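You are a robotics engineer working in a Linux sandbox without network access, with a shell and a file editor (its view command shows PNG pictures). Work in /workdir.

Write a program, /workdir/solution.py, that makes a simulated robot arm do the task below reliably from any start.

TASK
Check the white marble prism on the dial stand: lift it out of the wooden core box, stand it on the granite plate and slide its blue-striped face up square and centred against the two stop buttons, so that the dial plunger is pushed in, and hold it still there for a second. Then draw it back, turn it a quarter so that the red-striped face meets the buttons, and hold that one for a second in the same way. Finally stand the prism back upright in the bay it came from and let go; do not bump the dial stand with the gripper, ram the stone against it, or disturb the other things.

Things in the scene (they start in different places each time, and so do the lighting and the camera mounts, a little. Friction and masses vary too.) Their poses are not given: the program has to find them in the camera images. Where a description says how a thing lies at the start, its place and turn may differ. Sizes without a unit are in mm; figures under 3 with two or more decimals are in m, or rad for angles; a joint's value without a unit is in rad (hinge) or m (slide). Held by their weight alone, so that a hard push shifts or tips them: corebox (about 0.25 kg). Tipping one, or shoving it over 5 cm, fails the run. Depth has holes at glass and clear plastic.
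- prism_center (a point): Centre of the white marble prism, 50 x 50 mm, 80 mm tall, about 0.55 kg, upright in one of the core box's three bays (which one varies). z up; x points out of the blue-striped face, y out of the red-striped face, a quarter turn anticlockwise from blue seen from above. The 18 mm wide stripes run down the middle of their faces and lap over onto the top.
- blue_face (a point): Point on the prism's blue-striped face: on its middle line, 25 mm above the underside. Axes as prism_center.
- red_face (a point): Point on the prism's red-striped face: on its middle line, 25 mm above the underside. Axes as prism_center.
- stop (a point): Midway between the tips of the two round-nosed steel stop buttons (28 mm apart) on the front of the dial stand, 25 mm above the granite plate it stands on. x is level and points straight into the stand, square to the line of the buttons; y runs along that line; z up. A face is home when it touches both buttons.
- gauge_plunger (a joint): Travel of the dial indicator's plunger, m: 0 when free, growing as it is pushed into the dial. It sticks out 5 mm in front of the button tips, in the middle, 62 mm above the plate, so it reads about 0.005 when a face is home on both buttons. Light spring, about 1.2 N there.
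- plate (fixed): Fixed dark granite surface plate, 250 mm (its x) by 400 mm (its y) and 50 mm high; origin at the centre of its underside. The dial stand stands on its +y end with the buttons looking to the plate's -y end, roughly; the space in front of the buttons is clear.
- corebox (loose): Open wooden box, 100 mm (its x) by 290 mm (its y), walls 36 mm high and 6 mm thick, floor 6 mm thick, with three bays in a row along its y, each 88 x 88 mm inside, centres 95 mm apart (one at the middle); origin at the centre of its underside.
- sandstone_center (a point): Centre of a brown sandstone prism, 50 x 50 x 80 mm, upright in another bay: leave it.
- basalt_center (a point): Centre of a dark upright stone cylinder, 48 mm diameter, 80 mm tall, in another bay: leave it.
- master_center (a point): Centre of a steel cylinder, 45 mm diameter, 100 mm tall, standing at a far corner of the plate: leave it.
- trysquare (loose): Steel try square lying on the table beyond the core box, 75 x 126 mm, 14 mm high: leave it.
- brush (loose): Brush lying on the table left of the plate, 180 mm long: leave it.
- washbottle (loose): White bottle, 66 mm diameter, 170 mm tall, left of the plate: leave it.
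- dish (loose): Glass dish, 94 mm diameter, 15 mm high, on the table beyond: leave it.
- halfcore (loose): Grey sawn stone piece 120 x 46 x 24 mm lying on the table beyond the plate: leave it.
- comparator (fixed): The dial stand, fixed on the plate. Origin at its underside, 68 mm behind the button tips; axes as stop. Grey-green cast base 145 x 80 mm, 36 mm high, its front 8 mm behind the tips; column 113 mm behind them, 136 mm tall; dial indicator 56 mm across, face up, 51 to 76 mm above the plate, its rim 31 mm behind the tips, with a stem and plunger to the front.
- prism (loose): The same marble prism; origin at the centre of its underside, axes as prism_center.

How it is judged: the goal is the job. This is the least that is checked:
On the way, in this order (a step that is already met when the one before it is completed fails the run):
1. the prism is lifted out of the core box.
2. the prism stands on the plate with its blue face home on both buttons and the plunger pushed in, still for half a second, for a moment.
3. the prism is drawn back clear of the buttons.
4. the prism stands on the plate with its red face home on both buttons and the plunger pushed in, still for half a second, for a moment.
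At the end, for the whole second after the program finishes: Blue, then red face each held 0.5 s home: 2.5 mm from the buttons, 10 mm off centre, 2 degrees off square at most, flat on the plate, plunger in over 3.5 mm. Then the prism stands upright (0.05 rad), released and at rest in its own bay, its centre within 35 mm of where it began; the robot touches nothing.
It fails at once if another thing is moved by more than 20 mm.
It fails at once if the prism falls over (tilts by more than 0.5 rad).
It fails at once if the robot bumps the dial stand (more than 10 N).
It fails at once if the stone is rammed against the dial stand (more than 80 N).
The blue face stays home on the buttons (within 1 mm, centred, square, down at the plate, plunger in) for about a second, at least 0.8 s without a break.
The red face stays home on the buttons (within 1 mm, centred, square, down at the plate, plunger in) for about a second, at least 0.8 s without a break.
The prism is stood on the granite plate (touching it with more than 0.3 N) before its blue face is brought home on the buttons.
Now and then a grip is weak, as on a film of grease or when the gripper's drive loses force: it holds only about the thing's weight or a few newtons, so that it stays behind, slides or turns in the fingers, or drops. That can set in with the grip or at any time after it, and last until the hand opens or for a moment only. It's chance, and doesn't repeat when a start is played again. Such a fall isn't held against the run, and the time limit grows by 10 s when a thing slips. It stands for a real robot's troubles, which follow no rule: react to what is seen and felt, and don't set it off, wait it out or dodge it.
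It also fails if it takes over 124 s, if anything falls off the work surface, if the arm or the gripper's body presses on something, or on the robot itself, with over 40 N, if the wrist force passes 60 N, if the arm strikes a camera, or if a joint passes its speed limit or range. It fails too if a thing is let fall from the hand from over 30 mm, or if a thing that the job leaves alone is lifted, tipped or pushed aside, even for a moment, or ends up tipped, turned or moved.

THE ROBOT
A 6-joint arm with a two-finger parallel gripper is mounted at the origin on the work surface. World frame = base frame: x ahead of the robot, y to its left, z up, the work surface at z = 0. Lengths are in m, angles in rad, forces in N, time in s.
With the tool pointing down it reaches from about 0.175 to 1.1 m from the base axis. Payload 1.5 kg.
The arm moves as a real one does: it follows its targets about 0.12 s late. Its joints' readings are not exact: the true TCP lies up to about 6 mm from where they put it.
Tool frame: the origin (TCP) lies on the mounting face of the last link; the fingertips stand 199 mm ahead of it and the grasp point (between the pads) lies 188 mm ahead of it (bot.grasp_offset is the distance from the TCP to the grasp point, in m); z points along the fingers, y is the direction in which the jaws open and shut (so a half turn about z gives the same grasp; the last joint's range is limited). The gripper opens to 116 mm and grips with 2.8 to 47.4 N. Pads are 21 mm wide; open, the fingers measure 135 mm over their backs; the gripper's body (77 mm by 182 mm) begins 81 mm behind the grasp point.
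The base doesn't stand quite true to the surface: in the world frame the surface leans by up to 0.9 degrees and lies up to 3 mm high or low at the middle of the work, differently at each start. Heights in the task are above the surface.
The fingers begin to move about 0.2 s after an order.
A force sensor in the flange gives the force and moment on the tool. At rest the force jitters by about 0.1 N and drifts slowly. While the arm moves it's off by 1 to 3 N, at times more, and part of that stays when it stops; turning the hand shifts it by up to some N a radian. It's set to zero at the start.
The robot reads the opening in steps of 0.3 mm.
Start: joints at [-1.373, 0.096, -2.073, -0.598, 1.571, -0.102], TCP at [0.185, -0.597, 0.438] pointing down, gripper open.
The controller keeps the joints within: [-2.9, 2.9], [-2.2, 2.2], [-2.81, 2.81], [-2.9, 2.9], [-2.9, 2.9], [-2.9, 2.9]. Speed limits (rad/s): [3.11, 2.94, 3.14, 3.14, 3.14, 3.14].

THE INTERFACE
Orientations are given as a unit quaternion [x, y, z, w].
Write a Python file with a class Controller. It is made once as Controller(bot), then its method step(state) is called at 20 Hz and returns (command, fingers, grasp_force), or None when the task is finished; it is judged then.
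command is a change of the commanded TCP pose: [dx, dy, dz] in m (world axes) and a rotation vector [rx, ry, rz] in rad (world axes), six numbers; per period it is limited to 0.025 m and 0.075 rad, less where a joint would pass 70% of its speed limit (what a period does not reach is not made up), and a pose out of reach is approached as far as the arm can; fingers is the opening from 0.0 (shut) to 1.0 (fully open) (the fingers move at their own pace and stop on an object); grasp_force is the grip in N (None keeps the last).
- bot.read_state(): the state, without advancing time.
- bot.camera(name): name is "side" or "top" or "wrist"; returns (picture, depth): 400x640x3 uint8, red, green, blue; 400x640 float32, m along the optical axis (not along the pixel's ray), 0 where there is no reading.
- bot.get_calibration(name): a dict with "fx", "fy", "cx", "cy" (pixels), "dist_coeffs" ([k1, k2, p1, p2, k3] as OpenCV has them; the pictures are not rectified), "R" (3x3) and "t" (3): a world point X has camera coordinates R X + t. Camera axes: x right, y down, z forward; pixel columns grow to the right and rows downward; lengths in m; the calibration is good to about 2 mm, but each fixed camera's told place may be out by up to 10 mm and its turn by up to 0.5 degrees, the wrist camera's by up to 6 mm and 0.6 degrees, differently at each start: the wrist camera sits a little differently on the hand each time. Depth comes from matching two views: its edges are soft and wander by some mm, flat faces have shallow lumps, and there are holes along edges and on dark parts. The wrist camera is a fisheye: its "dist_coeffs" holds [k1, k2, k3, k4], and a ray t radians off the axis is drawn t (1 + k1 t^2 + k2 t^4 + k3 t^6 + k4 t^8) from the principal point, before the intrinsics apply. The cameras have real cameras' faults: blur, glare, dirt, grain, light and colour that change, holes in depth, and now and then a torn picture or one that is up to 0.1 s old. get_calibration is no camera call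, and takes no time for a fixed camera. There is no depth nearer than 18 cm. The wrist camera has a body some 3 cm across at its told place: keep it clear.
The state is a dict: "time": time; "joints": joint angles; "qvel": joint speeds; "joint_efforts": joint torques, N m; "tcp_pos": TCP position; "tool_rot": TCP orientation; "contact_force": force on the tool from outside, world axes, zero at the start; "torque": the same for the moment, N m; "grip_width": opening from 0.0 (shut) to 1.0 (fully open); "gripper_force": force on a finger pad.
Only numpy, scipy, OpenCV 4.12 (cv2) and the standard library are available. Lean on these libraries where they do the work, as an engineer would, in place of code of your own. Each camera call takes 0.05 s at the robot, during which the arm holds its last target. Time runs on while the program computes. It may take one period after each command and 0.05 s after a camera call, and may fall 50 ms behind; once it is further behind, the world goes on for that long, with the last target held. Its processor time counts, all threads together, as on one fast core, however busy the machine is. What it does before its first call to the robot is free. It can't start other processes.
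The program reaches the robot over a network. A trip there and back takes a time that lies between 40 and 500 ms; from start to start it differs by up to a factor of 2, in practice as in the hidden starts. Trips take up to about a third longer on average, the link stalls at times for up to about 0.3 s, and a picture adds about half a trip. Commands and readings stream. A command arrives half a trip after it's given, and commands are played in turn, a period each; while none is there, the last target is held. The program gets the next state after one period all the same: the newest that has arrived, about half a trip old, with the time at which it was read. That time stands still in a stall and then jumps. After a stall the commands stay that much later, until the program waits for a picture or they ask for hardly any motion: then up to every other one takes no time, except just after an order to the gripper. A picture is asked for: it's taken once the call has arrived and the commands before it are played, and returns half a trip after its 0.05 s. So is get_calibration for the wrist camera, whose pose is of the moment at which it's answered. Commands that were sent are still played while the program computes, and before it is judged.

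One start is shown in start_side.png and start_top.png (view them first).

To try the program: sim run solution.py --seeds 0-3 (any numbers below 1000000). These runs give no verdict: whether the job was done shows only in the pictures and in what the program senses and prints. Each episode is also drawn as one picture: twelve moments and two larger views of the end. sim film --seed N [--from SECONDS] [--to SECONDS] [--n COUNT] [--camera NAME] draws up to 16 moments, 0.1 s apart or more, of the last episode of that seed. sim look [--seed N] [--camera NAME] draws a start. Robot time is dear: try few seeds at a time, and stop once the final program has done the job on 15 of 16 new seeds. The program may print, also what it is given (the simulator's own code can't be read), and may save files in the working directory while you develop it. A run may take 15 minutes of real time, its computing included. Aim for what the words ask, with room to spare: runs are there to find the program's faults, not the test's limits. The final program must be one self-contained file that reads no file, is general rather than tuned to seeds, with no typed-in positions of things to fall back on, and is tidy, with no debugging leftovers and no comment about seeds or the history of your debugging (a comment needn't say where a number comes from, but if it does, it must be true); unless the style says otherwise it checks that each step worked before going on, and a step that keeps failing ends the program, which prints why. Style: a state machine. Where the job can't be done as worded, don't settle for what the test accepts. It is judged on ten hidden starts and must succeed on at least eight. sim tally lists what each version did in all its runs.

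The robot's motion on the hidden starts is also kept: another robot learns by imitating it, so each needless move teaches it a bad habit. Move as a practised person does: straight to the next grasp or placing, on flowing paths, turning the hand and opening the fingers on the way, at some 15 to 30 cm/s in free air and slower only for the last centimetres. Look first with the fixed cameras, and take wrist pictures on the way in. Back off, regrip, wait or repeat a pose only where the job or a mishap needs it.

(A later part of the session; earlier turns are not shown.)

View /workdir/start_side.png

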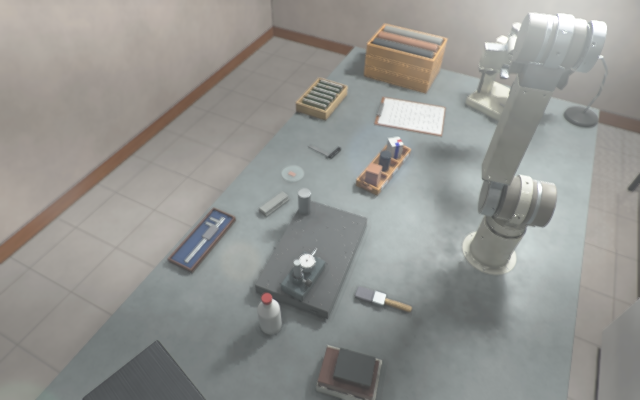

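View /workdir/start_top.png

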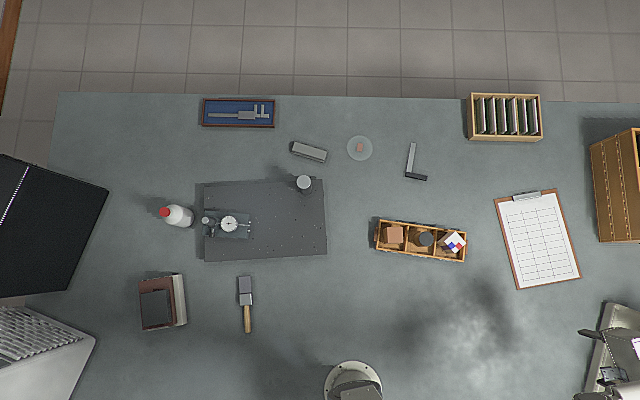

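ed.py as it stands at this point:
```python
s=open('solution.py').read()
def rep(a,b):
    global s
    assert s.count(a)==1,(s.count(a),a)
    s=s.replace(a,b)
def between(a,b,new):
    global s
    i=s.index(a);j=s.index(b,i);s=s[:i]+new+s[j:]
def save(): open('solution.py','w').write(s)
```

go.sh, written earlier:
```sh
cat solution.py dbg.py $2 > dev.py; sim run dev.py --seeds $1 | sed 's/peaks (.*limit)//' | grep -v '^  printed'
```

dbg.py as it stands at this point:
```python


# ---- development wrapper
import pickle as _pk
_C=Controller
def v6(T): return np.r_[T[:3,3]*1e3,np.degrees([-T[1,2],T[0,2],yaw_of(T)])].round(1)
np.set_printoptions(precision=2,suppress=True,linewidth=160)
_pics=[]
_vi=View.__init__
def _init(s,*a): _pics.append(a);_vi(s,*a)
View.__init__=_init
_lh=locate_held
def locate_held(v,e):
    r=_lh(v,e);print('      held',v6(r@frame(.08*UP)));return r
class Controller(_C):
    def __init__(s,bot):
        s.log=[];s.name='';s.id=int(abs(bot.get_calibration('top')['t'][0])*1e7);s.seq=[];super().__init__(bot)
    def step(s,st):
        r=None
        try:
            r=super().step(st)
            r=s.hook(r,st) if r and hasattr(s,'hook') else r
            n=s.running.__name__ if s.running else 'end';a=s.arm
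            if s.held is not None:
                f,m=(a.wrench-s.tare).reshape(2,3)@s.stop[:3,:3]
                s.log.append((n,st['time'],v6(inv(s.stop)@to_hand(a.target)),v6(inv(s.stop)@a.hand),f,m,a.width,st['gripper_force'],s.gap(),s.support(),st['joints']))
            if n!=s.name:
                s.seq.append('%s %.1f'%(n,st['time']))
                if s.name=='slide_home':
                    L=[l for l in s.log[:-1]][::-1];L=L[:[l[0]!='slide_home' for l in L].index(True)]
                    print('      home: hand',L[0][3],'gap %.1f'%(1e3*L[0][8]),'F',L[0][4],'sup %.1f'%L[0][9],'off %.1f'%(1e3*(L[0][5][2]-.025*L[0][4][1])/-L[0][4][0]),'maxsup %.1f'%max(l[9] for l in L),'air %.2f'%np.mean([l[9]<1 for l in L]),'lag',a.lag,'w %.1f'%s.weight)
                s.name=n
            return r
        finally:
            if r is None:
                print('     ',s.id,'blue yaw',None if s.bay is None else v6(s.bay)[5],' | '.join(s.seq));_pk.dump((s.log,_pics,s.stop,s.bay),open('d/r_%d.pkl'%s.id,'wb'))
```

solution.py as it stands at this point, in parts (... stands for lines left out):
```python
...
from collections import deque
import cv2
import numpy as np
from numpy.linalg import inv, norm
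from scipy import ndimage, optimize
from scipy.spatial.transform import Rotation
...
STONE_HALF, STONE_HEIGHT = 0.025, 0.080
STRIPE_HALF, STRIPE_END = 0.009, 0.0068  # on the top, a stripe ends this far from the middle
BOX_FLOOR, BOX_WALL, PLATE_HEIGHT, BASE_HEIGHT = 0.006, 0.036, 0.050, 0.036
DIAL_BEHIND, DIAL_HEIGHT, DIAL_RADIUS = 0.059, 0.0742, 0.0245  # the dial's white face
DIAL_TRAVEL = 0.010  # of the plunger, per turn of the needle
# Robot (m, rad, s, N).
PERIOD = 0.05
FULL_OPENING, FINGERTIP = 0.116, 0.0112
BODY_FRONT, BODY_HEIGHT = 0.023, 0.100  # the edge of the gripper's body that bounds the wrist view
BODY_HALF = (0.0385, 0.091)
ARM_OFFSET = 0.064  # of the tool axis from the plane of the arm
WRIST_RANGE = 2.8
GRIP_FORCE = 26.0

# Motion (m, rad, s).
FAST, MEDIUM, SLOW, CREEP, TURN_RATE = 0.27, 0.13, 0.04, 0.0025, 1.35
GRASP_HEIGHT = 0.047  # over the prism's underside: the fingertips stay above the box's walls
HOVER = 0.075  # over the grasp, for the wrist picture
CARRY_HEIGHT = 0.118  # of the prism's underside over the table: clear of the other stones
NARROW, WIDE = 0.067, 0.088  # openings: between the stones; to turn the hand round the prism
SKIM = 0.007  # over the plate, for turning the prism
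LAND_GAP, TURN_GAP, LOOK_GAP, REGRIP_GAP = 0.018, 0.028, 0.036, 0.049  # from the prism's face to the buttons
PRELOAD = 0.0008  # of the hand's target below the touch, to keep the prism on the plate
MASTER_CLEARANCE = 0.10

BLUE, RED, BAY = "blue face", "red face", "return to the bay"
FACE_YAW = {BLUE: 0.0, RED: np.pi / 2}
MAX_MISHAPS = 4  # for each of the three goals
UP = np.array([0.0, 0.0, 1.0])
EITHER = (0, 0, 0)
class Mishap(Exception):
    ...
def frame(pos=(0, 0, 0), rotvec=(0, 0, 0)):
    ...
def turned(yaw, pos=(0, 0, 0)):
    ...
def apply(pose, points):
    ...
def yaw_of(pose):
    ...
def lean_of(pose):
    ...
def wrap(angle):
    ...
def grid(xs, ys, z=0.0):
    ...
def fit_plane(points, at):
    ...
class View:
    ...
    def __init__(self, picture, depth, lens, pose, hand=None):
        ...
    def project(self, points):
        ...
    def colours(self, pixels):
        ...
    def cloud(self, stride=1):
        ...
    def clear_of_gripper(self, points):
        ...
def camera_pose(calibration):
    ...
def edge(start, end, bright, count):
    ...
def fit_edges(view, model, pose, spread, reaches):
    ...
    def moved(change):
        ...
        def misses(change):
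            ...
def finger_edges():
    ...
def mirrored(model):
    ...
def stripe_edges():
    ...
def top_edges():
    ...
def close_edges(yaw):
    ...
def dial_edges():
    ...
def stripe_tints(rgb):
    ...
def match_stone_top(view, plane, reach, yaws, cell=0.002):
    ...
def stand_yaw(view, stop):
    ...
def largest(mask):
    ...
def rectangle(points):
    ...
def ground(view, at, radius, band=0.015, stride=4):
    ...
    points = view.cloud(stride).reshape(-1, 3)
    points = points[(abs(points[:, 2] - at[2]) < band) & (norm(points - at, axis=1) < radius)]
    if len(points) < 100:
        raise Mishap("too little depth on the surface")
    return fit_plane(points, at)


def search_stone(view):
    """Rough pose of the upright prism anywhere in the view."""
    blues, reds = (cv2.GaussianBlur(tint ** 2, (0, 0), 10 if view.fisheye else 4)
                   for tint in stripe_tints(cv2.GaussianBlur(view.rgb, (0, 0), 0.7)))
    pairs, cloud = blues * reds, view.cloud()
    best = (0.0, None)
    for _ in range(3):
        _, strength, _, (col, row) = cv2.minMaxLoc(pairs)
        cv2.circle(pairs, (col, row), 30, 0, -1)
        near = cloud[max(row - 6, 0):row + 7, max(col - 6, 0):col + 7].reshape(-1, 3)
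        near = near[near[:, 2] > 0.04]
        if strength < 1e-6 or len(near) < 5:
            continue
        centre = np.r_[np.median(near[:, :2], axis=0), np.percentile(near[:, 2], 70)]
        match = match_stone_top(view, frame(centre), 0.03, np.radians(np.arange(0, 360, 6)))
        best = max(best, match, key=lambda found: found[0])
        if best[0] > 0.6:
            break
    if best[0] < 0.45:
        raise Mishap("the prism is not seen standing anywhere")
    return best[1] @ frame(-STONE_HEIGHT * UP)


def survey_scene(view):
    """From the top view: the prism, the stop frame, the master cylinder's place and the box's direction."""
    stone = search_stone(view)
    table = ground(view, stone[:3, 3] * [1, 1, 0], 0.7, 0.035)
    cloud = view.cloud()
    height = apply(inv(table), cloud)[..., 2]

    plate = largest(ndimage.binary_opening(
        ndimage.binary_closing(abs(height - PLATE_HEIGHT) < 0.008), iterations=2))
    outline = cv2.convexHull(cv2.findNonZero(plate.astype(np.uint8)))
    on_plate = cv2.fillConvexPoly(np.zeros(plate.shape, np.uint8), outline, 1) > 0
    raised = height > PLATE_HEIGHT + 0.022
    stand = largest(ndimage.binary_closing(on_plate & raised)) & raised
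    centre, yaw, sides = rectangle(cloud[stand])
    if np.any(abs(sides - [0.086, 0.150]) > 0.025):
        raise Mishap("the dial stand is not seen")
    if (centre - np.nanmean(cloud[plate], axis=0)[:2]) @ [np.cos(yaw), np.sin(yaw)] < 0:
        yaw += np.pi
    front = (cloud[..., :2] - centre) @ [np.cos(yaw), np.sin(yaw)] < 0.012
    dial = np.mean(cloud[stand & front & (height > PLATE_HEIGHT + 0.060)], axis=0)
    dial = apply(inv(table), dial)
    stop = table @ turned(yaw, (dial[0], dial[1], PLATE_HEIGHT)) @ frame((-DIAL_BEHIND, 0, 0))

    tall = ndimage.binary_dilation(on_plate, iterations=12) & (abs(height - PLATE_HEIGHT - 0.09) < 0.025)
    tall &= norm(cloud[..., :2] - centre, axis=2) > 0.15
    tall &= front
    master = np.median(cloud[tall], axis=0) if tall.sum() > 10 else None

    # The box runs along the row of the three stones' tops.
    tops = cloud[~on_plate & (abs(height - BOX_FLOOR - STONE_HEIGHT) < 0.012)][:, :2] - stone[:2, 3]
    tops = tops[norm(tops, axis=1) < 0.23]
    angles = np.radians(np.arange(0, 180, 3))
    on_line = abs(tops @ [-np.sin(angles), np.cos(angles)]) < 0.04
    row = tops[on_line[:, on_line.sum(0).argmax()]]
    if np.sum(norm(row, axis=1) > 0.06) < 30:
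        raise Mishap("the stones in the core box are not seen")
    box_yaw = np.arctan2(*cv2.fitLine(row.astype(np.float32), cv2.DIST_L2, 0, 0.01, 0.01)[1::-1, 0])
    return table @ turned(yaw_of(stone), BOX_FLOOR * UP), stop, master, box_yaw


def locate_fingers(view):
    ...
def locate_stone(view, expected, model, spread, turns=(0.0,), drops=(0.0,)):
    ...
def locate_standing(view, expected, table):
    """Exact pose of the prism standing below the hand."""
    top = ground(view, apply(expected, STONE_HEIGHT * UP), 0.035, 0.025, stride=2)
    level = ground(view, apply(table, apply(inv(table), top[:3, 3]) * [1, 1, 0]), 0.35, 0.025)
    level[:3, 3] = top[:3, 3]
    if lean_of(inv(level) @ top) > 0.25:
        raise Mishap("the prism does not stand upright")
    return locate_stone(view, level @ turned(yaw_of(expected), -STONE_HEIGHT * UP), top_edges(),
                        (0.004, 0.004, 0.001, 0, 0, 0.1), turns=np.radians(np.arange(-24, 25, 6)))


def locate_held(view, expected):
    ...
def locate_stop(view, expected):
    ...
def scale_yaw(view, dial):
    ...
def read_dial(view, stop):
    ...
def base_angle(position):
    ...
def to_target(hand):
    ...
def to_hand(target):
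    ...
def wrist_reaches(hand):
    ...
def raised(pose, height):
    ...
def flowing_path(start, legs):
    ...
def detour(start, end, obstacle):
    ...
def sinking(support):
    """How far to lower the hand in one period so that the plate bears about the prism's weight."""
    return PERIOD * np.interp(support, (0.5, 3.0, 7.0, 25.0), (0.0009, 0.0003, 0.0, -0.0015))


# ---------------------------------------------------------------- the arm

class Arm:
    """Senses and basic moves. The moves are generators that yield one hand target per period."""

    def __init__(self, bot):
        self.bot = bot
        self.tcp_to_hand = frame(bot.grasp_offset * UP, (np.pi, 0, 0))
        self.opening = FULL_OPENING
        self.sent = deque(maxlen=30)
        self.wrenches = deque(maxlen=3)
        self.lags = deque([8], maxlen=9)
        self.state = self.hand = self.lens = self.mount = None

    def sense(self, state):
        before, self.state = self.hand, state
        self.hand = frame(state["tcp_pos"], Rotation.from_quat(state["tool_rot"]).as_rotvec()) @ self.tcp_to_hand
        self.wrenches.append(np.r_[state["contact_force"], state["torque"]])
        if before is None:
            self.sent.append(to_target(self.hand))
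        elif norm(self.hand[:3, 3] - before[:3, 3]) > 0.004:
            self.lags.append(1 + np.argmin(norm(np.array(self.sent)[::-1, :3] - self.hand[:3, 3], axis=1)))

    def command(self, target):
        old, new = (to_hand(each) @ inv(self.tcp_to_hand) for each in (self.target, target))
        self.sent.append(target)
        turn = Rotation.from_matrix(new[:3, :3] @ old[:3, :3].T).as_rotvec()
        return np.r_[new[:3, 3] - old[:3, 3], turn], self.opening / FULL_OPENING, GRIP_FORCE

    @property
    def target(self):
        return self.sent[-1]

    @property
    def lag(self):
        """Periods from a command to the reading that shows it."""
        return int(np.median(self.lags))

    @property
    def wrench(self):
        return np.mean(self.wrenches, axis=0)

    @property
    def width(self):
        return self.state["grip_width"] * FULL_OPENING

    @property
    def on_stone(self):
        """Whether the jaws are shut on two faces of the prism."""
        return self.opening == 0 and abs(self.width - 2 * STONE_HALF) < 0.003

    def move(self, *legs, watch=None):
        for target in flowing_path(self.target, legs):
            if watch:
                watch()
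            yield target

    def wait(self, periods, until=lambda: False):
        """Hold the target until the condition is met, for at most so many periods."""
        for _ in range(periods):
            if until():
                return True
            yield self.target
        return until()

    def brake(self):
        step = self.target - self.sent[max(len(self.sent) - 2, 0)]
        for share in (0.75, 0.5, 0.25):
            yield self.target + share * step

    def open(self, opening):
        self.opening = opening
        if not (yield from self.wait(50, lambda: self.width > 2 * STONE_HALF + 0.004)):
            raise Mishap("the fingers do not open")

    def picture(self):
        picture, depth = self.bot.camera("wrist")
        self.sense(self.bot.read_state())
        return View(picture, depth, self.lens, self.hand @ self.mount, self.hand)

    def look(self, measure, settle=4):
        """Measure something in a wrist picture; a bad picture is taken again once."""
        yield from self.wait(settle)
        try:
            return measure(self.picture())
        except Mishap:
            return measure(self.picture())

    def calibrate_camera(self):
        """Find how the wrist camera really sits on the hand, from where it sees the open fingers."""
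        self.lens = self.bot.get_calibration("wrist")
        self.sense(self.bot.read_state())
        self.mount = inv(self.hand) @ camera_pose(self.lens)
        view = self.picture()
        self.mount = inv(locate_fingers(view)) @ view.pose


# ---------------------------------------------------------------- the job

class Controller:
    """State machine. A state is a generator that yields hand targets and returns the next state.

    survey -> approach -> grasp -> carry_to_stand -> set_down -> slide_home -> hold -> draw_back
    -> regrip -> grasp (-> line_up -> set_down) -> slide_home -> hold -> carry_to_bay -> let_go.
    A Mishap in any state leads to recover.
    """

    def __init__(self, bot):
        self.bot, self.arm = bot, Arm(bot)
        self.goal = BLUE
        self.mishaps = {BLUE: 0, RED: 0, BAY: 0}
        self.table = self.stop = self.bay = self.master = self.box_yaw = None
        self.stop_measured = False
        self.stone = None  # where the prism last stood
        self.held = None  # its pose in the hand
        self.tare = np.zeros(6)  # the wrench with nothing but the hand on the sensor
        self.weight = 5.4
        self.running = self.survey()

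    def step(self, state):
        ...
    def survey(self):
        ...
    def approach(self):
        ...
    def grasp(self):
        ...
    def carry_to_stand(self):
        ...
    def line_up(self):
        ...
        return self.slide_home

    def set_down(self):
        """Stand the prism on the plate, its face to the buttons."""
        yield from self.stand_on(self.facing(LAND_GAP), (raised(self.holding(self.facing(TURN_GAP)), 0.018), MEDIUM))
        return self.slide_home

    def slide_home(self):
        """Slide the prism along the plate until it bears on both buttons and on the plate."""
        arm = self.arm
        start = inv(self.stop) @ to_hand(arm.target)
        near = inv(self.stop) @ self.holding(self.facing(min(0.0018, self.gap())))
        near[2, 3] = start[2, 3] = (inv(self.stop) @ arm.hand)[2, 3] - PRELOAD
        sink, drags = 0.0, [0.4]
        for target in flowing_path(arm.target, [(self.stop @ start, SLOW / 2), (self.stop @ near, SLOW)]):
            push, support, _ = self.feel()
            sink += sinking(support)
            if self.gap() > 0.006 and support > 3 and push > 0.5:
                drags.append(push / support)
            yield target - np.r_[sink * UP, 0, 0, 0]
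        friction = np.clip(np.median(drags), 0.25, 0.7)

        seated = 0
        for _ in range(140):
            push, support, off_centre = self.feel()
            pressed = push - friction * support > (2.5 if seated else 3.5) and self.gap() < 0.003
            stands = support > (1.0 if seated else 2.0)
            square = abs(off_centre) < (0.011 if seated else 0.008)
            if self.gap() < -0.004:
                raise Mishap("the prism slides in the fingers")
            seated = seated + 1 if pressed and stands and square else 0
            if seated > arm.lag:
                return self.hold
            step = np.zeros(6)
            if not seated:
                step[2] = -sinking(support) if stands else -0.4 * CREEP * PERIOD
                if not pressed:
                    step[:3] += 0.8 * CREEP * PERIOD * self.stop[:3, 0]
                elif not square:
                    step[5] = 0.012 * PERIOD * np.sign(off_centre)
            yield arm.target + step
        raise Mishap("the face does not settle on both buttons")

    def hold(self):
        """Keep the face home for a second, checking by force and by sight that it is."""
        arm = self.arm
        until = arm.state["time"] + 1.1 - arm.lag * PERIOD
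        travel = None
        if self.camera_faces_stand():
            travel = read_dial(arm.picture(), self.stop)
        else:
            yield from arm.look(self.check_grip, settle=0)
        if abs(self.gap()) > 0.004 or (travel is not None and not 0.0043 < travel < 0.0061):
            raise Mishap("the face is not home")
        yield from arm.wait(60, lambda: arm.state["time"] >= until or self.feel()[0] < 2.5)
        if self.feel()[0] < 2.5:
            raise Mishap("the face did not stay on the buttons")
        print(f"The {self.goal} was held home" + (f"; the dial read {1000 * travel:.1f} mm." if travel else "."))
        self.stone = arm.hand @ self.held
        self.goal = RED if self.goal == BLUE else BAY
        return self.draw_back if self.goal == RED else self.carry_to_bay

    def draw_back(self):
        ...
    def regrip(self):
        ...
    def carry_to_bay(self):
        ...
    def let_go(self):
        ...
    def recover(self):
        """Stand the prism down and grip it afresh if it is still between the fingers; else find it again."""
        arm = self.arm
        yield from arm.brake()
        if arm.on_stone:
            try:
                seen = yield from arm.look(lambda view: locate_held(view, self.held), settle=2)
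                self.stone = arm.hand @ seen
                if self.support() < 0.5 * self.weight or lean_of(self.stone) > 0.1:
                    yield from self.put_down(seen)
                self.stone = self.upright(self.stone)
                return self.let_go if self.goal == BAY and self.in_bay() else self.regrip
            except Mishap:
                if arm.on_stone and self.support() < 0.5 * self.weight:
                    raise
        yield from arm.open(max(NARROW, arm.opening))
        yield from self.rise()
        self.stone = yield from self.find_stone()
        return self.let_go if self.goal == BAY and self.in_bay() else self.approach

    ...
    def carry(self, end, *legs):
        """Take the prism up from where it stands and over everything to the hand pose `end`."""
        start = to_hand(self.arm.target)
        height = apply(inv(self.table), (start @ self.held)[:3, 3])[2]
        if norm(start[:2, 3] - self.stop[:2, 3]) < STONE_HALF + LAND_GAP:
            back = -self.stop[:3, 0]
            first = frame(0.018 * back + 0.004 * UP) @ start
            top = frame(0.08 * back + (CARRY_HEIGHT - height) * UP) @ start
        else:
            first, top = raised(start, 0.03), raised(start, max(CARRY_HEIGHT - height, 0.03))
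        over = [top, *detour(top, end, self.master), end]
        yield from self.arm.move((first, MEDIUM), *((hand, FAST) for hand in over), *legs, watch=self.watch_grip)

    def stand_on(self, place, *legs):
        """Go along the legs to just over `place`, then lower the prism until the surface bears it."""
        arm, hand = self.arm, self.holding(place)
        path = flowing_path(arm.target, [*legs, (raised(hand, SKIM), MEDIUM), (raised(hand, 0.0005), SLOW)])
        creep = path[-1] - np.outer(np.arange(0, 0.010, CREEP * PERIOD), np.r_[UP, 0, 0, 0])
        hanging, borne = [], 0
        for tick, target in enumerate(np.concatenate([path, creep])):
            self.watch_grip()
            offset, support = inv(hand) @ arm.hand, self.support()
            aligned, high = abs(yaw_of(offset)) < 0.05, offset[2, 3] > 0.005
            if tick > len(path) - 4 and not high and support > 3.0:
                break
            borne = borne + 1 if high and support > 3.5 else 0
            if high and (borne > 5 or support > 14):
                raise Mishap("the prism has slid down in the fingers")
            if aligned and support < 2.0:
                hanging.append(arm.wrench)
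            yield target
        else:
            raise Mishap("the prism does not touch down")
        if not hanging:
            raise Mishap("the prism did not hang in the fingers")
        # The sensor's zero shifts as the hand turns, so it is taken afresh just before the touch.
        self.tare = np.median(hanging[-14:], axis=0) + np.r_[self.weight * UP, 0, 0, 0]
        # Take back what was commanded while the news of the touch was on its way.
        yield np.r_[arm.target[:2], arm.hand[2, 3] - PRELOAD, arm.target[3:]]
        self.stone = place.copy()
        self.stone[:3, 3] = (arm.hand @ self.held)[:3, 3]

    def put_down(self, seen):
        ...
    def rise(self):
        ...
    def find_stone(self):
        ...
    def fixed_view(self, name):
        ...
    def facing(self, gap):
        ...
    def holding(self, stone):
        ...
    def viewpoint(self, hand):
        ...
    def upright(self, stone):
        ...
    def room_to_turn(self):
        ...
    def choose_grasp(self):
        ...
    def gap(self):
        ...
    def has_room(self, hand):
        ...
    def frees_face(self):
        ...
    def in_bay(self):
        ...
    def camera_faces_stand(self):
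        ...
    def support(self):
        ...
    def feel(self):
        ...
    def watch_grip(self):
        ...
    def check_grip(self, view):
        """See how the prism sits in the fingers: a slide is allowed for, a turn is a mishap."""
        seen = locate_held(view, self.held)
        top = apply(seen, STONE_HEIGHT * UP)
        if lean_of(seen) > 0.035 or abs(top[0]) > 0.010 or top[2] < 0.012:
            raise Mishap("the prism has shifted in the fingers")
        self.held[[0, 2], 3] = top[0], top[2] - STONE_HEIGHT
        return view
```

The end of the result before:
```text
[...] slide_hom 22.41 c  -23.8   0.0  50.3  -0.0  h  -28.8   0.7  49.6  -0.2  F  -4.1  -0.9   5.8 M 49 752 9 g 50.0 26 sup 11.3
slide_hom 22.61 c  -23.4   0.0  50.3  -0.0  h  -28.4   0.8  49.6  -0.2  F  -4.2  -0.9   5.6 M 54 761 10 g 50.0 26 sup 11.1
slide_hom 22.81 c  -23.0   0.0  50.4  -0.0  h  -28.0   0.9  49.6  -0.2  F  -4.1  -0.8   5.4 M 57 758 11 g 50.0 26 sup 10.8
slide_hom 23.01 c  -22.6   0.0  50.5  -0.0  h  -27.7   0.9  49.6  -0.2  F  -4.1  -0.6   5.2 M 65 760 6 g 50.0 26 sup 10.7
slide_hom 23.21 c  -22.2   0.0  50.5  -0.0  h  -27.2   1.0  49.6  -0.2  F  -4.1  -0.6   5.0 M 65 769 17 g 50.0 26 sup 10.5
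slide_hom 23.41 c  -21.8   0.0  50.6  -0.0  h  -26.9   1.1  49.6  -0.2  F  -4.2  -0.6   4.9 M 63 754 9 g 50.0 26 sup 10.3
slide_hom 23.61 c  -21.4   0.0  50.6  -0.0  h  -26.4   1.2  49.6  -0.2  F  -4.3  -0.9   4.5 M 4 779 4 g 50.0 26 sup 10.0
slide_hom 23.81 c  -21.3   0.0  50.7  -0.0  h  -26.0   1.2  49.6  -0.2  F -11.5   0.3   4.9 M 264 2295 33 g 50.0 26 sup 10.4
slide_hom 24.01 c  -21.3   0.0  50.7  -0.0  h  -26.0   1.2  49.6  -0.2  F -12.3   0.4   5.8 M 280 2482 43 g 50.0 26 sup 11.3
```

```bash
cd /workdir; python3 - <<'E'
from ed import *
rep("GRIP_FORCE = 26.0","GRIP_FORCE = 20.0  # firm, yet a jammed prism slides before the wrist is overloaded")
between("def search_stone","def survey_scene",'''def search_stone(view):
    """Rough pose of the prism standing anywhere in the view: on the table, in the box or on the plate."""
    blues, reds = (cv2.GaussianBlur(tint ** 2, (0, 0), 10 if view.fisheye else 4)
                   for tint in stripe_tints(cv2.GaussianBlur(view.rgb, (0, 0), 0.7)))
    pairs, cloud = blues * reds, view.cloud()
    for _ in range(3):
        _, strength, _, (col, row) = cv2.minMaxLoc(pairs)
        cv2.circle(pairs, (col, row), 30, 0, -1)
        near = cloud[max(row - 6, 0):row + 7, max(col - 6, 0):col + 7].reshape(-1, 3)
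        near = near[near[:, 2] > STONE_HEIGHT - 0.025]
        if strength < 1e-6 or len(near) < 5:
            continue
        centre = np.r_[np.median(near[:, :2], axis=0), np.percentile(near[:, 2], 70)]
        score, top = match_stone_top(view, frame(centre), 0.03, np.radians(np.arange(0, 360, 6)))
        if score > 0.58:
            return top @ frame(-STONE_HEIGHT * UP)
    raise Mishap("the prism is not seen standing anywhere (has it fallen over?)")


''')
between("    dial = np.mean(cloud[stand","    stop = table @",'''    face = cloud[stand & front & (height > PLATE_HEIGHT + 0.060)]
    if len(face) > 150:
        dial = face.mean(axis=0)
    else:  # glare has wiped out the dial's depth: go by the base
        dial = apply(turned(yaw, (*centre, PLATE_HEIGHT)), (-0.02, 0, DIAL_HEIGHT))
    dial = apply(inv(table), dial)
''')
rep('''    tall &= norm(cloud[..., :2] - centre, axis=2) > 0.15
    tall &= front
''','''    tall &= front & (norm(cloud[..., :2] - centre, axis=2) > 0.15)
''')
between("    top = ground(view, apply(expected","    return locate_stone(view, level",'''    below = apply(inv(table), expected[:3, 3])
    level = ground(view, apply(table, below * [1, 1, 0]), 0.35, 0.025)
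    try:
        top = ground(view, apply(expected, STONE_HEIGHT * UP), 0.035, 0.025, stride=2)
    except Mishap:  # no depth on the top: go by its height over the table
        top = level @ frame((below[2] + STONE_HEIGHT) * UP)
    if lean_of(inv(level) @ top) > 0.25:
        raise Mishap("the prism does not stand upright")
    level[:3, 3] = top[:3, 3]
''')
between("    def slide_home(self):","    def hold(self):",'''    def slide_home(self):
        """Slide the prism along the plate to just short of the buttons."""
        arm = self.arm
        start = inv(self.stop) @ to_hand(arm.target)
        near = inv(self.stop) @ self.holding(self.facing(min(CREEP_GAP, self.gap())))
        near[2, 3] = start[2, 3] = (inv(self.stop) @ arm.hand)[2, 3] - PRELOAD
        sink, drags = 0.0, [self.friction]
        for target in flowing_path(arm.target, [(self.stop @ start, SLOW / 2), (self.stop @ near, SLOW)]):
            push, support, _ = self.feel()
            sink += sinking(support)
            if self.gap() > 0.006 and support > 3 and push > 0.5:
                drags.append(push / support)
            yield target - np.r_[sink * UP, 0, 0, 0]
        self.friction = np.clip(np.median(drags), 0.25, 0.7)
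        return self.seat

    def seat(self):
        """Ease the prism on, by feel, until it bears on both buttons and on the plate."""
        arm, ahead = self.arm, self.stop[:3, 0]
        yaw, seated = arm.target[5], 0
        for _ in range(160):
            push, support, off_centre = self.feel()
            push -= self.friction * support
            pressed = push > (2.5 if seated else 3.5) and (self.gap() < 0.003 or push > 9)
            stands = support > (1.0 if seated else 2.0)
            square = abs(off_centre) < (0.011 if seated else 0.008)
            if self.gap() < -0.004:
                raise Mishap("the prism slides in the fingers")
            if abs(arm.target[5] - yaw) > 0.06:
                break
            seated = seated + 1 if pressed and stands and square else 0
            if seated > arm.lag:
                return self.hold
            step = np.zeros(6)
            if not seated:
                step[2] = -sinking(support)
                if not pressed:
                    left = self.gap() - (arm.target - arm.sent[-arm.lag])[:3] @ ahead - CREEP_GAP
                    step[:3] += np.clip(5 * left, 0.8 * CREEP, SLOW / 3) * PERIOD * ahead
                elif not square:
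                    step[5] = 0.012 * PERIOD * np.sign(off_centre)
            yield arm.target + step
        raise Mishap("the face does not settle on both buttons")

''')
rep("LAND_GAP, TURN_GAP, LOOK_GAP, REGRIP_GAP = 0.018, 0.028, 0.036, 0.049  # from the prism's face to the buttons","# From the prism's face to the buttons.\nCREEP_GAP, LAND_GAP, TURN_GAP, LOOK_GAP, REGRIP_GAP = 0.0018, 0.018, 0.028, 0.036, 0.049")
rep("        self.weight = 5.4\n","        self.weight, self.friction = 5.4, 0.35  # both are measured on the way\n")
between("    survey -> approach","    A Mishap in",'''    blue face:  survey, approach, grasp, carry_to_stand, set_down, slide_home, seat, hold
    red face:   draw_back, regrip, grasp, (line_up,) slide_home, seat, hold
    return:     carry_to_bay, let_go
''')
rep("if abs(self.gap()) > 0.004 or","if abs(self.gap()) > 0.005 or")
rep("if lean_of(seen) > 0.035 or","if lean_of(seen) > (0.08 if self.goal == BAY else 0.03) or")
rep('''        yield from self.arm.move((first, MEDIUM), *((hand, FAST) for hand in over), *legs, watch=self.watch_grip)
''','''        weightless = 0
        for target in flowing_path(self.arm.target, [(first, MEDIUM), *((hand, FAST) for hand in over), *legs]):
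            self.watch_grip()
            lifted = self.arm.hand[2, 3] > start[2, 3] + 0.008
            weightless = weightless + 1 if lifted and self.support() > 0.7 * self.weight else 0
            if weightless > 7:
                raise Mishap("the prism did not come along")
            yield target
''')
between("    def move(self, *legs, watch=None):","    def wait(",'''    def move(self, *legs):
        yield from flowing_path(self.target, legs)

''')
rep('''        yield from arm.brake()
''','''        yield from arm.brake()
        if self.mishaps[self.goal] > 2:
            self.stop_measured = False
''')
rep('''        # Take back what was commanded''','''        # Take back what was commanded''')
save()
s=open('dbg.py').read()
s=s.replace("if s.name=='slide_home':","if s.name=='seat':").replace("l[0]!='slide_home' for","l[0] not in('slide_home','seat') for")
s=s.replace("                print('     ',s.id,","                print('      weak',[(l[0],round(l[1],1)) for l in s.log if abs(l[6]-.05)<.001 and l[7]<11 and l[0] not in('grasp','regrip','let_go')][:4])\n                print('     ',s.id,")
open('dbg.py','w').write(s)
E
python3 t10.py | grep -c "\] [0-9]* [01]\."; sh go.sh 14-19
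```

```text
35
seed 14: ran (31.43 s, 0.28 s of it while the program computed)
  : {'wrist_N': 11.85, 'joint_speed': 0.43}
          held [-0.5  0.  33.   0.  -0.4 -0. ]
          home: hand [-25.7  -0.8  46.   -0.1   0.   -0.1] gap 1.2 F [-9.75  0.47  6.58] sup 12.4 off 7.0 maxsup 12.5 air 0.00 lag 8 w 5.8
    The blue face was held home; the dial read 5.1 mm.
          home: hand [-25.8  -0.5  47.5  -0.1   0.   -0.1] gap 0.8 F [-8.65  0.33  2.94] sup 8.8 off 2.7 maxsup 8.8 air 0.15 lag 8 w 5.8
    The red face was held home; the dial read 5.1 mm.
          held [  0.1   0.1  32.1  -0.1   0.  -90. ]
    Done: the prism is back, 1.8 mm from where it began.
          weak []
          909026 blue yaw 122.7 survey 0.0 | approach 1.0 | grasp 5.5 | carry_to_stand 6.1 | set_down 8.8 | slide_home 11.5 | seat 12.2 | hold 13.8 | draw_back 14.6 | regrip 17.8 | grasp 19.9 | slide_home 20.7 | seat 22.1 | hold 23.7 | carry_to_bay 24.4 | let_go 28.2 | end 29.6
seed 15: ran (34.81 s, 0.31 s of it while the program computed)
  : {'wrist_N': 12.58, 'joint_speed': 0.43}
          held [-0.2  0.  31.9 -0.  -0.3  0. ]
          home: hand [-25.2   0.8  46.2  -0.3   0.1  -0.1] gap 0.4 F [-8.93  1.06  7.79] sup 13.1 off 3.0 maxsup 15.4 air 0.00 lag 8 w 5.3
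    The blue face was held home; the dial read 5.1 mm.
          home: hand [-25.6  -1.3  45.1  -0.2  -0.    0.2] gap 0.5 F [-7.72 -2.01  4.58] sup 9.8 off -5.5 maxsup 11.7 air 0.20 lag 8 w 5.3
    The red face was held home; the dial read 5.1 mm.
          held [  0.6   0.1  33.7   0.   -0.  -90. ]
    Done: the prism is back, 0.6 mm from where it began.
          weak []
          1157974 blue yaw 101.1 survey 0.0 | approach 1.1 | grasp 5.4 | carry_to_stand 6.0 | set_down 8.9 | slide_home 12.1 | seat 12.8 | hold 15.1 | draw_back 15.8 | regrip 19.4 | grasp 21.6 | slide_home 22.4 | seat 23.9 | hold 26.1 | carry_to_bay 26.9 | let_go 31.6 | end 33.0
seed 16: ran (33.34 s, 0.3 s of it while the program computed)
  : {'wrist_N': 12.68, 'joint_speed': 0.43}
          held [-0.5  0.  31.9 -0.  -0.3  0. ]
          home: hand [-25.4   0.6  47.6  -0.3  -0.   -0.3] gap 0.8 F [-8.04 -1.25  4.17] sup 9.3 off 9.5 maxsup 14.8 air 0.00 lag 8 w 5.1
    The blue face was held home; the dial read 5.0 mm.
          home: hand [-25.5  -1.   46.1  -0.1  -0.1  -0.1] gap 0.5 F [-9.01 -2.63  3.93] sup 9.0 off 5.5 maxsup 10.6 air 0.23 lag 8 w 5.1
    The red face was held home; the dial read 5.1 mm.
          held [  0.1   0.2  34.   -0.    0.  -90. ]
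    Done: the prism is back, 1.4 mm from where it began.
          weak []
          1277503 blue yaw 87.2 survey 0.0 | approach 1.1 | grasp 5.3 | carry_to_stand 5.9 | set_down 9.0 | slide_home 11.6 | seat 12.2 | hold 14.3 | draw_back 15.0 | regrip 18.2 | grasp 20.3 | slide_home 21.1 | seat 22.7 | hold 24.4 | carry_to_bay 25.1 | let_go 30.1 | end 31.5
seed 17: ran (30.44 s, 0.32 s of it while the program computed)
  : {'wrist_N': 12.84, 'joint_speed': 0.43}
          held [-1.3  0.1 32.4  0.  -0.2  0. ]
          home: hand [-24.4   0.7  47.7  -0.2   0.1  -0.1] gap 0.7 F [-8.37  0.48  7.02] sup 12.0 off 2.7 maxsup 14.1 air 0.00 lag 7 w 5.1
    The blue face was held home; the dial read 5.2 mm.
          home: hand [-24.9  -0.7  48.2  -0.1  -0.   -0.1] gap -0.1 F [-9.82 -0.46  4.68] sup 9.7 off 3.6 maxsup 10.3 air 0.12 lag 7 w 5.1
    The red face was held home; the dial read 5.1 mm.
          held [ -0.6   0.1  32.2  -0.   -0.  -90. ]
    Done: the prism is back, 1.5 mm from where it began.
          weak []
          1214347 blue yaw 38.6 survey 0.0 | approach 1.0 | grasp 4.9 | carry_to_stand 5.5 | set_down 8.0 | slide_home 10.2 | seat 10.9 | hold 12.5 | draw_back 13.3 | regrip 16.1 | grasp 18.2 | slide_home 18.9 | seat 20.4 | hold 22.2 | carry_to_bay 23.0 | let_go 27.2 | end 28.6
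seed 18: ran (31.07 s, 0.3 s of it while the program computed)
  : {'wrist_N': 12.96, 'joint_speed': 0.43}
          held [ 0.3  0.  32.   0.  -0.2 -0. ]
          home: hand [-27.   -0.2  49.5  -0.1   0.1  -0.1] gap 1.7 F [-9.2  -0.59  2.18] sup 7.9 off -4.6 maxsup 11.1 air 0.00 lag 10 w 5.7
    The blue face was held home; the dial read 5.1 mm.
          home: hand [-27.2  -0.5  47.3  -0.1   0.1  -0.1] gap 2.3 F [-10.58   3.97   5.07] sup 10.7 off -2.7 maxsup 10.9 air 0.00 lag 10 w 5.7
    The red face was held home; the dial read 5.1 mm.
          held [  0.9   0.2  34.8   0.2   0.  -90. ]
    Done: the prism is back, 0.8 mm from where it began.
          weak []
          1105025 blue yaw 70.6 survey 0.0 | approach 1.4 | grasp 5.4 | carry_to_stand 6.1 | set_down 9.3 | slide_home 11.1 | seat 11.8 | hold 13.1 | draw_back 13.7 | regrip 16.2 | grasp 18.4 | slide_home 19.4 | seat 20.9 | hold 21.7 | carry_to_bay 22.3 | let_go 27.5 | end 29.0
seed 19: ran (28.89 s, 0.28 s of it while the program computed)
  : {'wrist_N': 7.86, 'joint_speed': 0.43}
          held [-0.7 -0.  32.6  0.  -0.4  0. ]
          home: hand [-26.   -0.2  46.2  -0.   -0.   -0.1] gap 1.7 F [-5.89 -0.68  0.79] sup 5.7 off 3.4 maxsup 11.0 air 0.00 lag 7 w 5.0
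    The blue face was held home; the dial read 5.0 mm.
          home: hand [-26.7  -1.2  46.8  -0.2  -0.1  -0. ] gap 1.7 F [-6.45  0.2   3.81] sup 8.7 off 6.3 maxsup 9.2 air 0.32 lag 7 w 5.0
    The red face was held home; the dial read 5.0 mm.
          held [  0.4   0.   32.7  -0.1  -0.  -90. ]
    Done: the prism is back, 0.8 mm from where it began.
          weak []
          1011709 blue yaw 90.5 survey 0.0 | approach 0.9 | grasp 5.1 | carry_to_stand 5.7 | set_down 8.1 | slide_home 11.0 | seat 11.7 | hold 12.6 | draw_back 13.3 | regrip 16.6 | grasp 18.7 | slide_home 19.4 | seat 20.9 | hold 21.5 | carry_to_bay 22.2 | let_go 25.8 | end 27.1
seed 14 drawn, picture: /workdir/pics/film_67_14.png
seed 15 drawn, picture: /workdir/pics/film_67_15.png
seed 16 drawn, picture: /workdir/pics/film_67_16.png
seed 17 drawn, picture: /workdir/pics/film_67_17.png
seed 18 drawn, picture: /workdir/pics/film_67_18.png
seed 19 drawn, picture: /workdir/pics/film_67_19.png
6 run
```

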